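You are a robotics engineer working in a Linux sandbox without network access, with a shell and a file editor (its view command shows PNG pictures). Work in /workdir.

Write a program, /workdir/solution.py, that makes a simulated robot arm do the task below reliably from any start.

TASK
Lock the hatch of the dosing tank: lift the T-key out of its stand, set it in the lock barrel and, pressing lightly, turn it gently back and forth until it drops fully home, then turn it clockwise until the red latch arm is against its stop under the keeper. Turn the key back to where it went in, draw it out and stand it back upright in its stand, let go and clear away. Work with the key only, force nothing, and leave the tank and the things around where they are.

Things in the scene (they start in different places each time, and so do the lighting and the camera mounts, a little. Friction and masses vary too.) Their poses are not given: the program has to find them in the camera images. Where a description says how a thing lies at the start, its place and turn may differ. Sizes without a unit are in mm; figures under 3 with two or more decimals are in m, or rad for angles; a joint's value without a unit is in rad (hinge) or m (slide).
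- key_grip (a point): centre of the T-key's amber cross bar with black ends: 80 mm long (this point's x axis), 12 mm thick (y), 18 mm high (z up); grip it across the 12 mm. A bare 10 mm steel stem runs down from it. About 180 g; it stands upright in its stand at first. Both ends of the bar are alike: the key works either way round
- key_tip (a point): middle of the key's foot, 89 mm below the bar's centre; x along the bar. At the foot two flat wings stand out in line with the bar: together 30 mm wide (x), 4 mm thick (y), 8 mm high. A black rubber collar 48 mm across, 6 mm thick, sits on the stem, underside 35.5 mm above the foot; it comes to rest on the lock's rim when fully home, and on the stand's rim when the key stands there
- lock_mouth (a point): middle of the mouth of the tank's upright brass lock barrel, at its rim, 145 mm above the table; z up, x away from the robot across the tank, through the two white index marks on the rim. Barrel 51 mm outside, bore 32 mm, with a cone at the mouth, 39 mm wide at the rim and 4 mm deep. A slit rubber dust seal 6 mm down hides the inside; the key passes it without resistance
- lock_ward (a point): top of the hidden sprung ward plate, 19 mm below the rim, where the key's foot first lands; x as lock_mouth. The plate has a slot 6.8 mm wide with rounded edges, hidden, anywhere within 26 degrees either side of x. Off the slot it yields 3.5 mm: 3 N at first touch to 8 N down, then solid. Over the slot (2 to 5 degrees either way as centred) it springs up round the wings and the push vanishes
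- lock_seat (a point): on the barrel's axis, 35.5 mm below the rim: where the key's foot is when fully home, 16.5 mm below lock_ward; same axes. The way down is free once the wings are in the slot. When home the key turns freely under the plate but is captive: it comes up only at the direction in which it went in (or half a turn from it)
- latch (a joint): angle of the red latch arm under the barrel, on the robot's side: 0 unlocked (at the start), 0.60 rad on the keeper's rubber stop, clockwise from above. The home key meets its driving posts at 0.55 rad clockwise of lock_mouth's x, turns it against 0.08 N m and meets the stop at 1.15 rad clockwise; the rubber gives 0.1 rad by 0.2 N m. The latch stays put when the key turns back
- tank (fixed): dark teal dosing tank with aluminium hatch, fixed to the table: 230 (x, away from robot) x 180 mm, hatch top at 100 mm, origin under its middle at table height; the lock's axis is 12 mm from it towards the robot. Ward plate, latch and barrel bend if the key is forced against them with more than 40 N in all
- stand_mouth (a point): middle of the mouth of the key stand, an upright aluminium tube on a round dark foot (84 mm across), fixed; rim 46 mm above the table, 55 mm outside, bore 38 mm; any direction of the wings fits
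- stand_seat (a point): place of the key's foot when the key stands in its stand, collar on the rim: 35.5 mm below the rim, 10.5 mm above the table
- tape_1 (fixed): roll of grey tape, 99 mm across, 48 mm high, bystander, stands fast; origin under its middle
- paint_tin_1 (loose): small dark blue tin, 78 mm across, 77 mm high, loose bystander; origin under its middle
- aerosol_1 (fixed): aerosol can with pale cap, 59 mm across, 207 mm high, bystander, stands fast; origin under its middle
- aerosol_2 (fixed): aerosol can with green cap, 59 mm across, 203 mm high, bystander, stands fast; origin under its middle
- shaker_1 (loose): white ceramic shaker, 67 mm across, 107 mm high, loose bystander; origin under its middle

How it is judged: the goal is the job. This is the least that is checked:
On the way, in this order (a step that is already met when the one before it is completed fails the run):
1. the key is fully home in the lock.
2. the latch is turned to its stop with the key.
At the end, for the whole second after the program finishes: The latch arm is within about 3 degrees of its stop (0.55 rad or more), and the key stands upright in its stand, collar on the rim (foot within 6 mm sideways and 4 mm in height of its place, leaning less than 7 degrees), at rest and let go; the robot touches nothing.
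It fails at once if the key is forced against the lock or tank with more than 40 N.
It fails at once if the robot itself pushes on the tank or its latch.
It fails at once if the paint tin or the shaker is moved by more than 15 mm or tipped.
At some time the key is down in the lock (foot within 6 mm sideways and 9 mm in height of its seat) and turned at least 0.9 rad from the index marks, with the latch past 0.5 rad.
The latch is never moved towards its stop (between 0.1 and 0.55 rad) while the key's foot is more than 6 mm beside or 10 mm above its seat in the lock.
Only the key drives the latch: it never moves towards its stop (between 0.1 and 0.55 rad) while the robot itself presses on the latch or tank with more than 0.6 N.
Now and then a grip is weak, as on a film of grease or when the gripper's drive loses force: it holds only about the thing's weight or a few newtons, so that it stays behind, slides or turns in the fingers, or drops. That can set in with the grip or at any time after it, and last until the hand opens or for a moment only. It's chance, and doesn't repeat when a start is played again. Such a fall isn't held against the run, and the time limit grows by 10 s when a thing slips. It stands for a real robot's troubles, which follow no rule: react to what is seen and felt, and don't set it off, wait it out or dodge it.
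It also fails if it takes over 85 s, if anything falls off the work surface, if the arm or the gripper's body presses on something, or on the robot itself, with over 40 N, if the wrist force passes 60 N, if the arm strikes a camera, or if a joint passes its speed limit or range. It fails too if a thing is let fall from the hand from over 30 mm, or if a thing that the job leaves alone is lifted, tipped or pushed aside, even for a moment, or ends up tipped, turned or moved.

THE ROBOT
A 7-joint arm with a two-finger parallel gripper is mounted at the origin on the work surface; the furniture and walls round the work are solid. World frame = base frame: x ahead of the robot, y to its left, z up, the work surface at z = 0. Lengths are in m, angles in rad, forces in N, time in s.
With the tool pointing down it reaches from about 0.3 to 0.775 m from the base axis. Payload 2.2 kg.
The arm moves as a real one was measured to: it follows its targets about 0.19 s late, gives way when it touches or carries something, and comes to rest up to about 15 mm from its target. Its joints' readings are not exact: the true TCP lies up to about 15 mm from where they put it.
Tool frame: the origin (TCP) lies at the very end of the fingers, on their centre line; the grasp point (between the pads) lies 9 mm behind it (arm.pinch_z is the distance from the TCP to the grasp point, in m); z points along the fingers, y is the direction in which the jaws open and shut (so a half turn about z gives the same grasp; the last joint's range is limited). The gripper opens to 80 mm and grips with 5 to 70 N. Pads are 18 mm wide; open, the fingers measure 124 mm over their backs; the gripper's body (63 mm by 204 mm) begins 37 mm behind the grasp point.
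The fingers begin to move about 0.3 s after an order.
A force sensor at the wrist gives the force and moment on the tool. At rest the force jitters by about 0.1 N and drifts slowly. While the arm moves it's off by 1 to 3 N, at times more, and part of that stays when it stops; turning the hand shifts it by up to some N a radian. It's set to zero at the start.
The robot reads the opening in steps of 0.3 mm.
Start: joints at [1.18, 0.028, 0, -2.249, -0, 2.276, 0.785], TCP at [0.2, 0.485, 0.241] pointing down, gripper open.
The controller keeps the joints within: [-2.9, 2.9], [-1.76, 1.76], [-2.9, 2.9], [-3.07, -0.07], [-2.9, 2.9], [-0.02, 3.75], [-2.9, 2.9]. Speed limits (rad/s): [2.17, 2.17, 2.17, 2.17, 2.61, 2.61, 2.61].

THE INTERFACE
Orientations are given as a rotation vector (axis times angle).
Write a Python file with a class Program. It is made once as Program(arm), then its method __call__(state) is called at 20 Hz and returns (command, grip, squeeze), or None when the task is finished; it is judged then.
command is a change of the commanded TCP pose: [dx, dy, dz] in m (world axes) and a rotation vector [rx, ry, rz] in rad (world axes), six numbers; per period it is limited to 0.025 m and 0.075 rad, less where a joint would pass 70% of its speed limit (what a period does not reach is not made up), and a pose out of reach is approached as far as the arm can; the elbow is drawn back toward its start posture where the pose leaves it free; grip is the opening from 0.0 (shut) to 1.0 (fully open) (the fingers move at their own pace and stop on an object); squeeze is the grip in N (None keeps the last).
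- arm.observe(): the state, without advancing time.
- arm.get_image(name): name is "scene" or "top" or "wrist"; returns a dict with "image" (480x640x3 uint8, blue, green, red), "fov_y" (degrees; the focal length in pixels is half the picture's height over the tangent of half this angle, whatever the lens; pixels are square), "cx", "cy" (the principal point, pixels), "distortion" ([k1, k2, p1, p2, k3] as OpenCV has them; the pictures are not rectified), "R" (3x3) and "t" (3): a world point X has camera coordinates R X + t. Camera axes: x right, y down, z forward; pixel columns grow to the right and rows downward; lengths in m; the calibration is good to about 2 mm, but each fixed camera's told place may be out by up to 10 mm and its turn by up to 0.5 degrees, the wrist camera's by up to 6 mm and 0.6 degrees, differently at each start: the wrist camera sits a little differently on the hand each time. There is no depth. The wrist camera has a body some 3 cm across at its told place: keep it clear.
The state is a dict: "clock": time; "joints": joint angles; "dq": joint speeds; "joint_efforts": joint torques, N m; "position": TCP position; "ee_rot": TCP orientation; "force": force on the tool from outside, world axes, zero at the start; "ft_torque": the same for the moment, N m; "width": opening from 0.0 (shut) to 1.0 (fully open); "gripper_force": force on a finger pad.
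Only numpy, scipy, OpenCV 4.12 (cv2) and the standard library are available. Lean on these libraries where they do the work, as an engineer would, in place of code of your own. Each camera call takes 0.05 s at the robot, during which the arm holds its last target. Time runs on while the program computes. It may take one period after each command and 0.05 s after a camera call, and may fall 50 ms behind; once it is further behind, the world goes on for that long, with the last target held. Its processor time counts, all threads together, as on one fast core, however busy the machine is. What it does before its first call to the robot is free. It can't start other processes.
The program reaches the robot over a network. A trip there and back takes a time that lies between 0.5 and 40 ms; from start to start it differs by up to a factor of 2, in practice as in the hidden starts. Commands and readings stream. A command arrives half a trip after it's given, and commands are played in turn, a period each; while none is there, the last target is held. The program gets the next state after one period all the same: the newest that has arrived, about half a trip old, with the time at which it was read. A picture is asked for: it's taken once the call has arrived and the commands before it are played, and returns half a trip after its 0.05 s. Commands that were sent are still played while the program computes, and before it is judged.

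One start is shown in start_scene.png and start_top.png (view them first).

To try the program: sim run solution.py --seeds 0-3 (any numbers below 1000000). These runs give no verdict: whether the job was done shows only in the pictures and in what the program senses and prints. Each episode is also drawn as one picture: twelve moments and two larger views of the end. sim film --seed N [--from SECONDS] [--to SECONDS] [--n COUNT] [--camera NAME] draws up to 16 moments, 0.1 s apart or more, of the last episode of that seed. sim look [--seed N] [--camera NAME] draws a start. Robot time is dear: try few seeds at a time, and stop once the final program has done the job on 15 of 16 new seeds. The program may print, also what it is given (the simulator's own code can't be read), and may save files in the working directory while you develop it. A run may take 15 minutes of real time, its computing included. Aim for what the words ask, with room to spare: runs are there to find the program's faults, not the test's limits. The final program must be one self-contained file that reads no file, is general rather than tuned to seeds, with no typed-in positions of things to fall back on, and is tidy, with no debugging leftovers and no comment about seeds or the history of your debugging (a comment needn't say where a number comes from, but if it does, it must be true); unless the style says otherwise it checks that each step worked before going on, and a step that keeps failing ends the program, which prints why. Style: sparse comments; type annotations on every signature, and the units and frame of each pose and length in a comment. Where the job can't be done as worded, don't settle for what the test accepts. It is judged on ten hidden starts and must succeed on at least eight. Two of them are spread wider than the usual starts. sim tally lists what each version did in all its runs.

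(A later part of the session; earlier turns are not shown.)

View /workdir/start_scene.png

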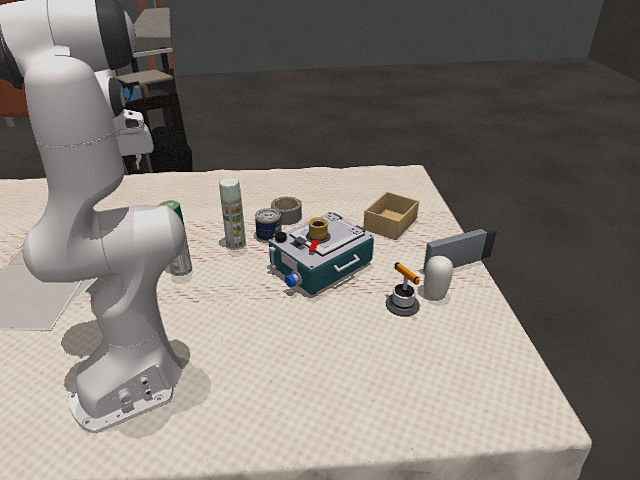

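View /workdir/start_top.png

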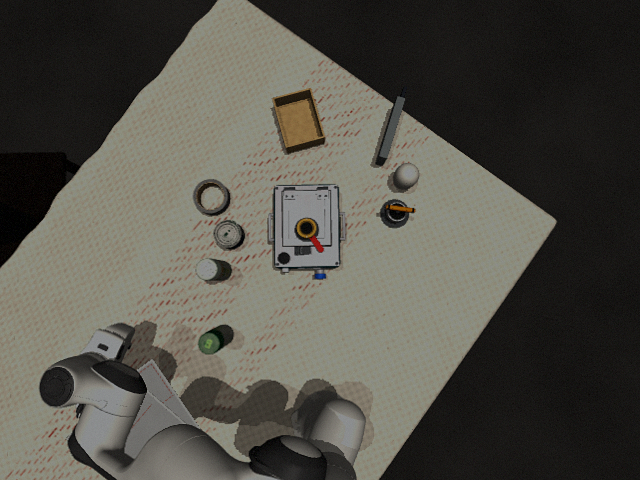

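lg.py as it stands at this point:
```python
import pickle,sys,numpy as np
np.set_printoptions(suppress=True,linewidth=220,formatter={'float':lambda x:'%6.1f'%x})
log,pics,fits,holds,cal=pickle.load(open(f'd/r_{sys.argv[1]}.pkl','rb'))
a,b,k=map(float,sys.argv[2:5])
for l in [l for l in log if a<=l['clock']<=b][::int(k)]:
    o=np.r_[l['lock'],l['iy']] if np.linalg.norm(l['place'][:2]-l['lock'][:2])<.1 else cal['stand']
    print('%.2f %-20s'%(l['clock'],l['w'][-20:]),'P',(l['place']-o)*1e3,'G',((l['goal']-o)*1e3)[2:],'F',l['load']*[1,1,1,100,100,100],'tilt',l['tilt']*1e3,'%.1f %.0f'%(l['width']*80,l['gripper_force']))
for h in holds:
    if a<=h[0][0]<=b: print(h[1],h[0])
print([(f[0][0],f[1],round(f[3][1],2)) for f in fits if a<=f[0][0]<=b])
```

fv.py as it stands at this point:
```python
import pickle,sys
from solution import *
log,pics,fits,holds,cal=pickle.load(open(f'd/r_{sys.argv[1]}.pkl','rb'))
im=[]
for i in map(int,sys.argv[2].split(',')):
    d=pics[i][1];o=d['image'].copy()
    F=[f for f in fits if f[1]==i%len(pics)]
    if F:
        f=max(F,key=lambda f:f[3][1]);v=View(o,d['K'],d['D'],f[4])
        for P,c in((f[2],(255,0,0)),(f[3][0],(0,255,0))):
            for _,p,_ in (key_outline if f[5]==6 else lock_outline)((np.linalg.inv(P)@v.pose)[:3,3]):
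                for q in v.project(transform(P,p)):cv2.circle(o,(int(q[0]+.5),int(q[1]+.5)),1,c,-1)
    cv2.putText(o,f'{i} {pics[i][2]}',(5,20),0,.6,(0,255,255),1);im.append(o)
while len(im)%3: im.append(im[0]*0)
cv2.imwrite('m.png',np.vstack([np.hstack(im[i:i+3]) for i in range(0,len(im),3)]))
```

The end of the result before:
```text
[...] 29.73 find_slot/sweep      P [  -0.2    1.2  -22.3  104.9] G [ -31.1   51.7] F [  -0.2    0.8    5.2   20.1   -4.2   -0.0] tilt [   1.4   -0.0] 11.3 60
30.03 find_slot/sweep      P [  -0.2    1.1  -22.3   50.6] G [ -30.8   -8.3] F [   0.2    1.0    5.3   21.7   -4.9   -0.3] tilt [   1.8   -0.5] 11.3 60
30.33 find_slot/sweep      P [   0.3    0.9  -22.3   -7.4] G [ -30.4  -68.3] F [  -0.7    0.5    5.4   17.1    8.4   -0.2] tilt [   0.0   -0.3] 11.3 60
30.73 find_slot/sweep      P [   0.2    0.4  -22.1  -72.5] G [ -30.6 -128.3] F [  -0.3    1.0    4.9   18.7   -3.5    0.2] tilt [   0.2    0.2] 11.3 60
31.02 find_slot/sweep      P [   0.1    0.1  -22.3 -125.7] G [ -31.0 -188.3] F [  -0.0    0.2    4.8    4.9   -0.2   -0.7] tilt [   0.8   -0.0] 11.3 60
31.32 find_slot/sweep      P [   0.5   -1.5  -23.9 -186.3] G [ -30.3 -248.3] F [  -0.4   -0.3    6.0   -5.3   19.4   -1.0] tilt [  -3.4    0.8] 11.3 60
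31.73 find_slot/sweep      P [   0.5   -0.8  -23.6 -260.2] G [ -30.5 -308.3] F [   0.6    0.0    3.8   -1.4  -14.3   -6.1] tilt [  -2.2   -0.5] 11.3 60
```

```bash
cd /workdir; python3 lg.py 4738 19.3 41 7 | cut -c1-165; python3 lg.py 8546 31.2 33.3 2 | cut -c1-140; python3 lg.py 4738 62.2 63.4 2 | cut -c1-140; python3 fv.py 4738 10,11,12,13,14,15,16,17,-1
```

View /workdir/m.png

```text
19.30 /move_to_height/move P [  -0.2   -0.0   11.9    0.3] G [  21.1    0.1] F [  -0.2    0.4   -1.6   10.0   -7.5    0.0] tilt [   2.4   -0.2] 11.3 60
19.65 enter_lock/pause     P [  -0.1   -0.4   23.7   -2.0] G [  24.0    0.1] F [  -0.6    0.6   -0.8    9.4   -7.5   -0.7] tilt [   2.4   -0.1] 11.3 60
20.08 k/restore_grip/pause P [  -0.8    0.6   28.6   -2.5] G [  27.9   -2.2] F [  -0.1    0.3   -0.1    1.6  -12.8   -0.3] tilt [   4.2   -1.8] 12.6 0
20.52 set_down/set_fingers P [  -1.5   -1.3    3.5   -2.3] G [  -3.5   -3.9] F [  -0.3    0.2    0.1    8.6   -9.6   -0.8] tilt [ -15.3  -12.4] 0.5 0
20.87 set_down/set_fingers P [   0.1    0.2    3.5   -2.3] G [  -3.5   -3.9] F [  -0.1    2.7    5.2   42.6   -2.1   -4.2] tilt [   2.3   -3.3] 18.6 2
21.22 _grip/set_down/pause P [   0.7   -2.8    5.5   -2.7] G [  -3.5   -3.9] F [  -0.0    1.2    3.3   26.1  -15.4   -0.7] tilt [   0.5    1.9] 40.0 1
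22.39 store_grip/grip/move P [   8.4   -1.2   29.8    4.5] G [   9.3   -1.5] F [   0.9    2.5    6.4   31.6  -23.1    0.3] tilt [  30.5   39.1] 40.0 3
22.74 ore_grip/grip/settle P [  10.3  -11.2   28.7    3.1] G [   5.5   -2.3] F [   0.9    0.9   10.0    7.3  -45.7    4.8] tilt [ -25.1   29.5] 40.0 4
23.09 ore_grip/grip/settle P [  12.7  -10.1   28.3    4.9] G [   5.5   -2.3] F [   1.2    0.8   10.1   -2.6  -49.5    5.1] tilt [ -30.0   29.9] 40.0 5
23.44 ore_grip/grip/settle P [  12.7  -10.0   28.2    4.4] G [   5.5   -2.3] F [   1.3    0.9   10.8   -3.0  -53.9    6.0] tilt [ -32.2   26.9] 40.0 5
23.79 ore_grip/grip/settle P [  12.9   -9.8   28.2    1.1] G [   5.5   -2.3] F [   1.6    0.9   11.4   -6.6  -59.4    5.9] tilt [ -33.4   25.3] 40.0 5
24.14 ore_grip/grip/settle P [  12.8   -9.8   28.1    1.1] G [   5.5   -2.3] F [   1.6    0.7   12.2   -8.1  -63.4    6.8] tilt [ -33.3   25.2] 40.0 6
24.49 ore_grip/grip/settle P [  12.8   -9.7   28.1    1.2] G [   5.5   -2.3] F [   1.7    0.5   12.8  -10.7  -68.9    6.4] tilt [ -33.1   25.0] 40.0 6
24.84 k/restore_grip/pause P [   6.6   -5.0   30.4    1.2] G [  28.1    1.1] F [  -0.1    0.4    3.6    8.3   -8.4    0.6] tilt [   2.0   -1.9] 40.0 1
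25.19 /move_to_height/move P [  10.3   -8.4   30.1    1.3] G [  47.7    1.1] F [   0.4    0.5    1.1    6.2   -7.0   -0.6] tilt [   3.7   -2.4] 40.0 1
25.54 /move_to_height/move P [  10.9   -9.6   47.7   -0.6] G [  88.8    1.1] F [   0.2    0.1   -1.0    0.5   -1.6   -0.1] tilt [  11.0   -7.7] 40.0 0
25.89 ey/look_for_key/move P [  11.2   -9.7   84.6   -0.4] G [  90.0    1.1] F [  -0.1    0.6    0.5    2.9    0.9   -0.7] tilt [   4.7   -2.9] 40.0 0
26.24 /move_to_height/move P [   0.8   -1.5   79.4   -1.2] G [  90.0    1.1] F [  -0.4    0.6   -0.5    3.0    1.7   -1.3] tilt [  10.7   -9.7] 40.0 0
26.59 y/look_for_key/pause P [  -1.9    0.9   81.3   -1.3] G [  90.0    1.1] F [  -0.0    0.3    0.0    0.5   -0.4   -0.8] tilt [   9.5   -9.4] 40.0 0
27.09 store_grip/grip/move P [  -3.5    2.3   82.4   -1.2] G [  78.4   26.3] F [  -0.2    0.3    0.0    1.4   -0.4   -1.1] tilt [   9.5   -9.7] 40.0 0
27.44 store_grip/grip/move P [  -4.6    0.7   64.6   48.3] G [  37.8  113.8] F [  -0.4    0.9    0.3    1.6   -0.2   -0.8] tilt [   4.9   -5.2] 40.0 0
27.79 store_grip/grip/move P [  -6.0   -0.3   27.0  111.6] G [  27.2  120.8] F [   0.0    0.7   -0.7    1.5   -0.0    0.5] tilt [  11.4   -9.4] 40.0 0
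28.14 store_grip/grip/move P [  -3.6   -1.1   15.8  118.2] G [  -0.3  120.8] F [  -0.6    0.2    0.5   -0.0   -1.2   -0.8] tilt [   7.3   -5.9] 40.0 0
28.49 rip/grip/set_fingers P [  -5.3    0.8   -8.2  120.3] G [  -0.4  120.8] F [  -0.2   -0.0   -0.7    2.4    0.7    0.0] tilt [  11.8  -10.7] 40.0 0
28.84 store_grip/grip/move P [  -0.4   -3.1   -6.2  120.1] G [  -0.4  120.8] F [  -0.1    0.4    0.2    1.0   -0.8   -0.3] tilt [   0.3   -1.4] 20.9 0
29.19 ore_grip/grip/settle P [  -2.0   -1.7   -7.7  119.5] G [  -0.3  120.8] F [  -0.2    0.5    0.1    0.1   -1.2   -0.6] tilt [   4.8   -4.9] 20.1 0
29.54 ore_grip/grip/settle P [  -3.3    0.9   -7.2  117.5] G [  -0.3  120.8] F [   0.1    0.0   -0.3   -5.2   -3.6    0.0] tilt [   9.1   -7.2] 20.1 0
29.89 ore_grip/grip/settle P [  -4.0    1.8   -5.8  117.4] G [  -0.3  120.8] F [   0.0   -0.4   -0.1   -2.0   -6.3    0.5] tilt [   8.5   -6.9] 20.1 0
30.24 ore_grip/grip/settle P [  -3.4    1.3   -4.4  117.3] G [  -0.3  120.8] F [   0.0   -0.2   -0.1   -1.3   -3.6   -0.2] tilt [   6.6   -5.4] 20.1 0
30.59 ore_grip/grip/settle P [  -2.8    0.8   -3.1  117.2] G [  -0.3  120.8] F [   0.1    0.1   -0.0    0.7   -1.9    0.5] tilt [   4.8   -3.9] 20.1 0
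30.94 ore_grip/grip/settle P [  -2.1    0.5   -1.9  117.4] G [  -0.3  120.8] F [   0.0    0.2   -0.2   -0.6   -2.7   -1.0] tilt [   3.2   -2.6] 20.1 0
31.29 ck/restore_grip/grip P [  -1.9    0.5   -1.6  117.7] G [  -0.3  120.8] F [   0.0   -0.0   -0.1   -3.1   -1.6   -0.8] tilt [   2.8   -2.3] 20.1 0
31.64 tore_grip/grip/pause P [  -0.5    0.1   -1.5  118.6] G [  -0.3  120.8] F [   0.7   -0.3   -0.3  -13.2  -13.9   -0.5] tilt [  -0.7    0.4] 11.3 59
32.83 store_grip/grip/move P [   3.5   -2.6    5.4  129.3] G [   5.5  129.2] F [   0.5   -0.9   -1.1   -8.0  -13.4    1.0] tilt [ -65.2   22.1] 11.3 58
33.17 enter_lock/pause     P [  -1.2    1.7    6.5  130.3] G [  10.0  129.2] F [  -0.1    0.5   -1.6   -1.6  -15.0    0.4] tilt [   0.2    2.4] 11.3 59
34.01 k/restore_grip/pause P [  -1.5    1.4    8.0  129.8] G [   7.3  130.1] F [  -0.1   -0.2   -1.2   -4.8  -19.6   -0.2] tilt [   5.6   -0.7] 11.3 59
34.57 estore_grip/set_down P [  -4.0    1.5    4.1  127.2] G [  -1.7  126.4] F [  -0.1    0.3   -1.4   -4.3  -17.0   -0.6] tilt [  -3.9   -1.9] 11.3 59
34.92 set_down/set_fingers P [  -4.9    1.2    3.5  126.8] G [  -1.7  126.4] F [  -0.2    0.4    2.2   10.0   -9.1   -0.8] tilt [   5.8   -0.7] 11.3 59
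35.27 set_down/set_fingers P [  -6.3    2.1   -1.3  127.2] G [  -1.7  126.4] F [   0.1    0.3    0.0   -1.7  -15.9    0.3] tilt [  12.7   -5.5] 38.0 0
36.00 store_grip/grip/move P [ -11.3    4.2   -6.9  125.8] G [  -2.2  118.8] F [  -0.3    0.1   -0.0    0.5  -11.1   -0.9] tilt [ 108.4  -24.4] 40.0 0
36.35 rip/grip/set_fingers P [  -4.5   -1.2   -6.8  110.1] G [   4.8  110.0] F [  -0.3    0.7   -0.1    1.8    3.8   -0.4] tilt [  15.9   -2.2] 40.0 0
36.70 rip/grip/set_fingers P [  -3.2   -2.7    1.5  106.9] G [   4.8  110.0] F [   0.0    0.0   -0.2    4.6   -1.3   -0.2] tilt [   0.8    6.3] 31.7 0
37.05 store_grip/grip/move P [  -4.6    0.4    1.1  109.0] G [   4.9  110.0] F [   0.1   -0.2    0.5    1.2   -1.3    1.2] tilt [  -0.1    0.4] 20.1 0
37.40 ore_grip/grip/settle P [  -2.8    1.2    2.7  111.3] G [   4.9  110.0] F [  -0.1    0.3   -0.2    1.5   -0.3   -1.1] tilt [   1.6   -2.3] 20.1 0
37.75 ore_grip/grip/settle P [  -2.4    0.8    3.8  111.3] G [   4.9  110.0] F [  -0.5    0.2   -0.1    3.1   -0.5   -0.5] tilt [   4.0   -3.8] 20.1 0
38.10 ore_grip/grip/settle P [  -1.5    0.7    4.2  108.6] G [   4.9  110.0] F [  -0.1    0.2   -0.3    2.3   -0.3   -0.5] tilt [   3.0   -2.9] 20.1 0
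38.45 ck/restore_grip/grip P [  -1.1    0.6    4.4  108.3] G [   4.9  110.0] F [  -0.3    0.1    0.0    1.7    0.2   -0.0] tilt [   2.1   -2.2] 20.1 0
38.80 ck/restore_grip/grip P [  -0.2    0.0    4.7  108.4] G [   4.9  110.0] F [  -0.7    0.6   -1.0   19.7   20.0   -1.8] tilt [  -0.5   -0.2] 11.8 31
39.23 store_grip/grip/move P [  -1.8    3.3    2.3  106.3] G [   2.3  107.9] F [  -0.2    0.5   -1.1    7.1    2.1    0.9] tilt [  -3.1  -57.3] 11.6 60
39.58 /move_to_height/move P [   1.8   -1.4    2.6   99.1] G [   9.7  107.9] F [  -0.6    0.1   -1.1    8.7    4.1   -2.2] tilt [  -2.1    0.6] 11.6 60
40.00 /move_to_height/move P [   2.9   -0.3    9.1  100.8] G [  11.1  107.9] F [  -0.0    0.1   -1.6   13.9    0.1   -0.1] tilt [  -5.3    2.9] 11.6 60
40.35 /move_to_height/move P [   0.7    1.0   13.9  102.2] G [  24.0  107.9] F [  -0.2    0.5   -2.1   13.3   -0.8    0.2] tilt [  -0.5   -0.1] 11.6 60
40.78 /move_to_height/move P [   0.7    0.4   26.4  104.5] G [  26.5  107.9] F [   0.3    0.0   -1.7   12.4   -2.9   -1.3] tilt [  -0.7    1.3] 11.6 60
[  -0.9   -0.5   -2.0   -0.3   57.0   -0.2] (19.65, 'enter_lock/pause')
[  -2.7   -0.2   27.3  -32.3  110.9    3.3] (20.08, 'enter_lock/restore_grip/pause')
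[  -1.2   -0.5   -5.8  -92.8   22.0   -7.5] (31.74, 'enter_lock/restore_grip/grip/pause')
[  -3.9   -1.8   -1.4 -127.9   42.2    3.3] (33.27, 'enter_lock/pause')
[  -2.4   -1.0   -4.3 -102.0   35.2   -4.2] (34.06, 'enter_lock/restore_grip/pause')
[  -3.8   -3.8  -12.1 -136.8   77.0   12.7] (35.47, 'enter_lock/restore_grip/set_down/pause')
[  -2.5   -0.7    2.6   29.6   49.2    1.3] (39.0, 'enter_lock/restore_grip/grip/pause')
[  -2.6   -0.7    2.9   29.6   51.0    0.9] (39.83, 'enter_lock/pause')
[  -2.3   -0.6    2.4   30.1   53.1    0.6] (40.55, 'enter_lock/pause')
[(19.65, 9, 0.75), (20.08, 10, 0.0), (20.08, 10, 0.91), (21.27, 11, 0.06), (21.27, 11, 0.0), (21.27, 11, 0.0), (21.27, 11, 0.06), (21.27, 11, 0.06), (21.27, 11, 0.0)
31.23 find_slot/sweep      P [   0.4   -1.4  -24.0 -166.4] G [ -30.7 -228.3] F [  -0.5   -0.1    5.9    1.9   19.0   -2.3] tilt [  -3.2    0
31.32 find_slot/sweep      P [   0.5   -1.5  -23.9 -186.3] G [ -30.3 -248.3] F [  -0.4   -0.3    6.0   -5.3   19.4   -1.0] tilt [  -3.4    0
31.43 find_slot/sweep      P [   0.6   -1.6  -23.7 -206.4] G [ -30.0 -268.3] F [  -0.4   -0.3    5.8   -6.0   16.5    0.1] tilt [  -3.4    0
31.62 find_slot/sweep      P [   0.5   -1.1  -23.6 -247.6] G [ -30.1 -288.3] F [   0.5   -0.2    4.3    4.6  -12.6   -8.1] tilt [  -2.6   -0
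31.73 find_slot/sweep      P [   0.5   -0.8  -23.6 -260.2] G [ -30.5 -308.3] F [   0.6    0.0    3.8   -1.4  -14.3   -6.1] tilt [  -2.2   -0
31.82 find_slot/sweep      P [   0.5   -0.7  -23.6 -274.9] G [ -30.9 -328.3] F [   0.3    0.4    3.7    4.8  -12.5   -9.1] tilt [  -1.9   -0
31.93 find_slot/sink       P [   0.3   -0.4  -23.8 -293.3] G [ -32.1 -305.5] F [   0.4    0.3    1.9    5.1  -16.1   -7.5] tilt [  -0.9   -1
32.12 find_slot/sink       P [  -0.5    0.0  -27.2 -307.2] G [ -33.3 -307.4] F [   0.7    0.2    1.4    5.3  -25.9   -4.2] tilt [  -1.6   -0
32.22 find_slot/sink       P [  -0.7    0.2  -29.3 -306.9] G [ -34.5 -309.2] F [   0.9    0.1    1.1    1.0  -37.6   -4.1] tilt [  -4.3   -1
32.32 find_slot/sink       P [  -0.5    0.1  -30.1 -307.4] G [ -35.7 -310.8] F [   0.9    0.5    0.8    7.2  -28.5   -3.9] tilt [  -5.4   -1
32.42 find_slot/sink       P [  -0.7    0.0  -30.8 -308.4] G [ -36.9 -312.3] F [   1.4    0.4    1.1   10.6  -39.9   -3.9] tilt [  -4.1   -0
32.52 find_slot/sink       P [  -1.1   -0.0  -31.7 -309.6] G [ -38.1 -313.6] F [   1.2    0.5    0.5    6.0  -52.3   -2.5] tilt [  -2.5   -0
32.71 find_slot/sink       P [  -1.4   -0.5  -34.1 -312.1] G [ -39.3 -313.9] F [   1.6   -0.2    0.9  -10.5  -51.4   -0.9] tilt [   1.2    0
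32.81 find_slot/sink       P [  -1.1   -0.7  -35.1 -312.7] G [ -40.5 -314.3] F [   1.1   -0.6    0.5  -12.7  -38.0   -0.8] tilt [   1.6    0
32.91 find_slot/sink       P [  -0.8   -0.7  -36.4 -312.8] G [ -41.7 -314.7] F [   0.4   -0.4    0.6  -10.1  -25.1   -1.0] tilt [   1.4    0
33.01 find_slot/sink       P [  -0.6   -0.6  -37.0 -313.3] G [ -41.4 -314.8] F [  -1.1   -0.3    3.3  -11.6   20.1   -0.5] tilt [   1.3    0
33.21 find_slot/sink       P [  -0.6   -0.6  -37.0 -313.7] G [ -42.1 -314.9] F [  -1.4   -0.2    3.4  -10.7   21.0   -0.1] tilt [   1.3    0
[  -1.5   -0.5   -0.6    0.5   46.4    0.4] (31.43, 'find_slot/sweep')
[  -1.7   -0.5   -0.3    0.8   52.2    0.7] (31.93, 'find_slot/sink')
[  -1.5   -0.5   -0.6    2.3   60.1    0.7] (32.47, 'find_slot/sink')
[  -1.4   -0.4   -0.9    0.4   52.7    0.3] (33.01, 'find_slot/sink')
[(31.43, 18, 0.89), (31.93, 19, 0.93), (32.47, 20, 0.93), (33.01, 21, 0.96)]
62.24 throw_latch/turn     P [   0.0   -0.1  -35.5 -1012.5] G [ -37.5 -1114.5] F [   2.1    1.6    1.1  -15.1  -45.3    7.0] tilt [   0.1   
62.34 throw_latch/turn     P [  -0.3   -0.1  -35.5 -1050.6] G [ -38.0 -1133.9] F [   2.7    1.8    0.1  -14.2  -72.8    7.2] tilt [   2.0   
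62.44 throw_latch/turn     P [   0.6   -0.0  -35.4 -1081.3] G [ -38.1 -1148.0] F [   0.0    1.6    2.0   -8.4   11.7   10.8] tilt [  -0.1   
62.54 throw_latch/turn     P [   0.9    0.1  -35.5 -1104.6] G [ -37.6 -1158.2] F [  -0.6    1.8    3.8  -10.0   34.4   13.2] tilt [  -0.4   
62.64 throw_latch/turn     P [   0.7    0.1  -35.5 -1122.5] G [ -37.3 -1165.2] F [   0.4    1.6    1.9  -20.1   12.2   12.0] tilt [   0.4   
62.74 throw_latch/turn     P [   0.2    0.1  -35.5 -1136.3] G [ -37.4 -1169.9] F [   1.8    1.0    1.1  -26.2  -32.4    8.4] tilt [   1.6   
62.84 throw_latch/turn     P [   0.5    0.0  -35.5 -1146.2] G [ -37.3 -1173.9] F [   0.1    1.6    2.8  -13.0    6.7   10.1] tilt [  -0.8   
62.94 throw_latch/turn     P [   0.9    0.1  -35.6 -1152.7] G [ -36.8 -1177.9] F [  -0.5    1.8    4.7   -7.6   28.5   14.5] tilt [  -4.0   
63.04 row_latch/turn/pause P [   0.9    0.1  -35.5 -1156.7] G [ -36.8 -1141.7] F [   0.0    1.4    2.0  -19.5   18.7   16.7] tilt [  -4.0   
63.14 row_latch/turn/pause P [   0.9    0.1  -35.5 -1159.9] G [ -36.8 -1141.7] F [  -0.3    1.7    1.8  -18.5   18.5   15.8] tilt [  -3.8   
63.24 rn_key/draw_key/turn P [   0.8    0.1  -35.5 -1150.1] G [ -36.6 -1136.7] F [  -0.4    1.2    2.4  -24.0   19.5    7.9] tilt [  -3.9   
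[  -1.3   -0.4    2.0   -0.6   47.8    0.6] (63.19, 'throw_latch/turn/pause')
[(63.19, 37, 0.94)]
```

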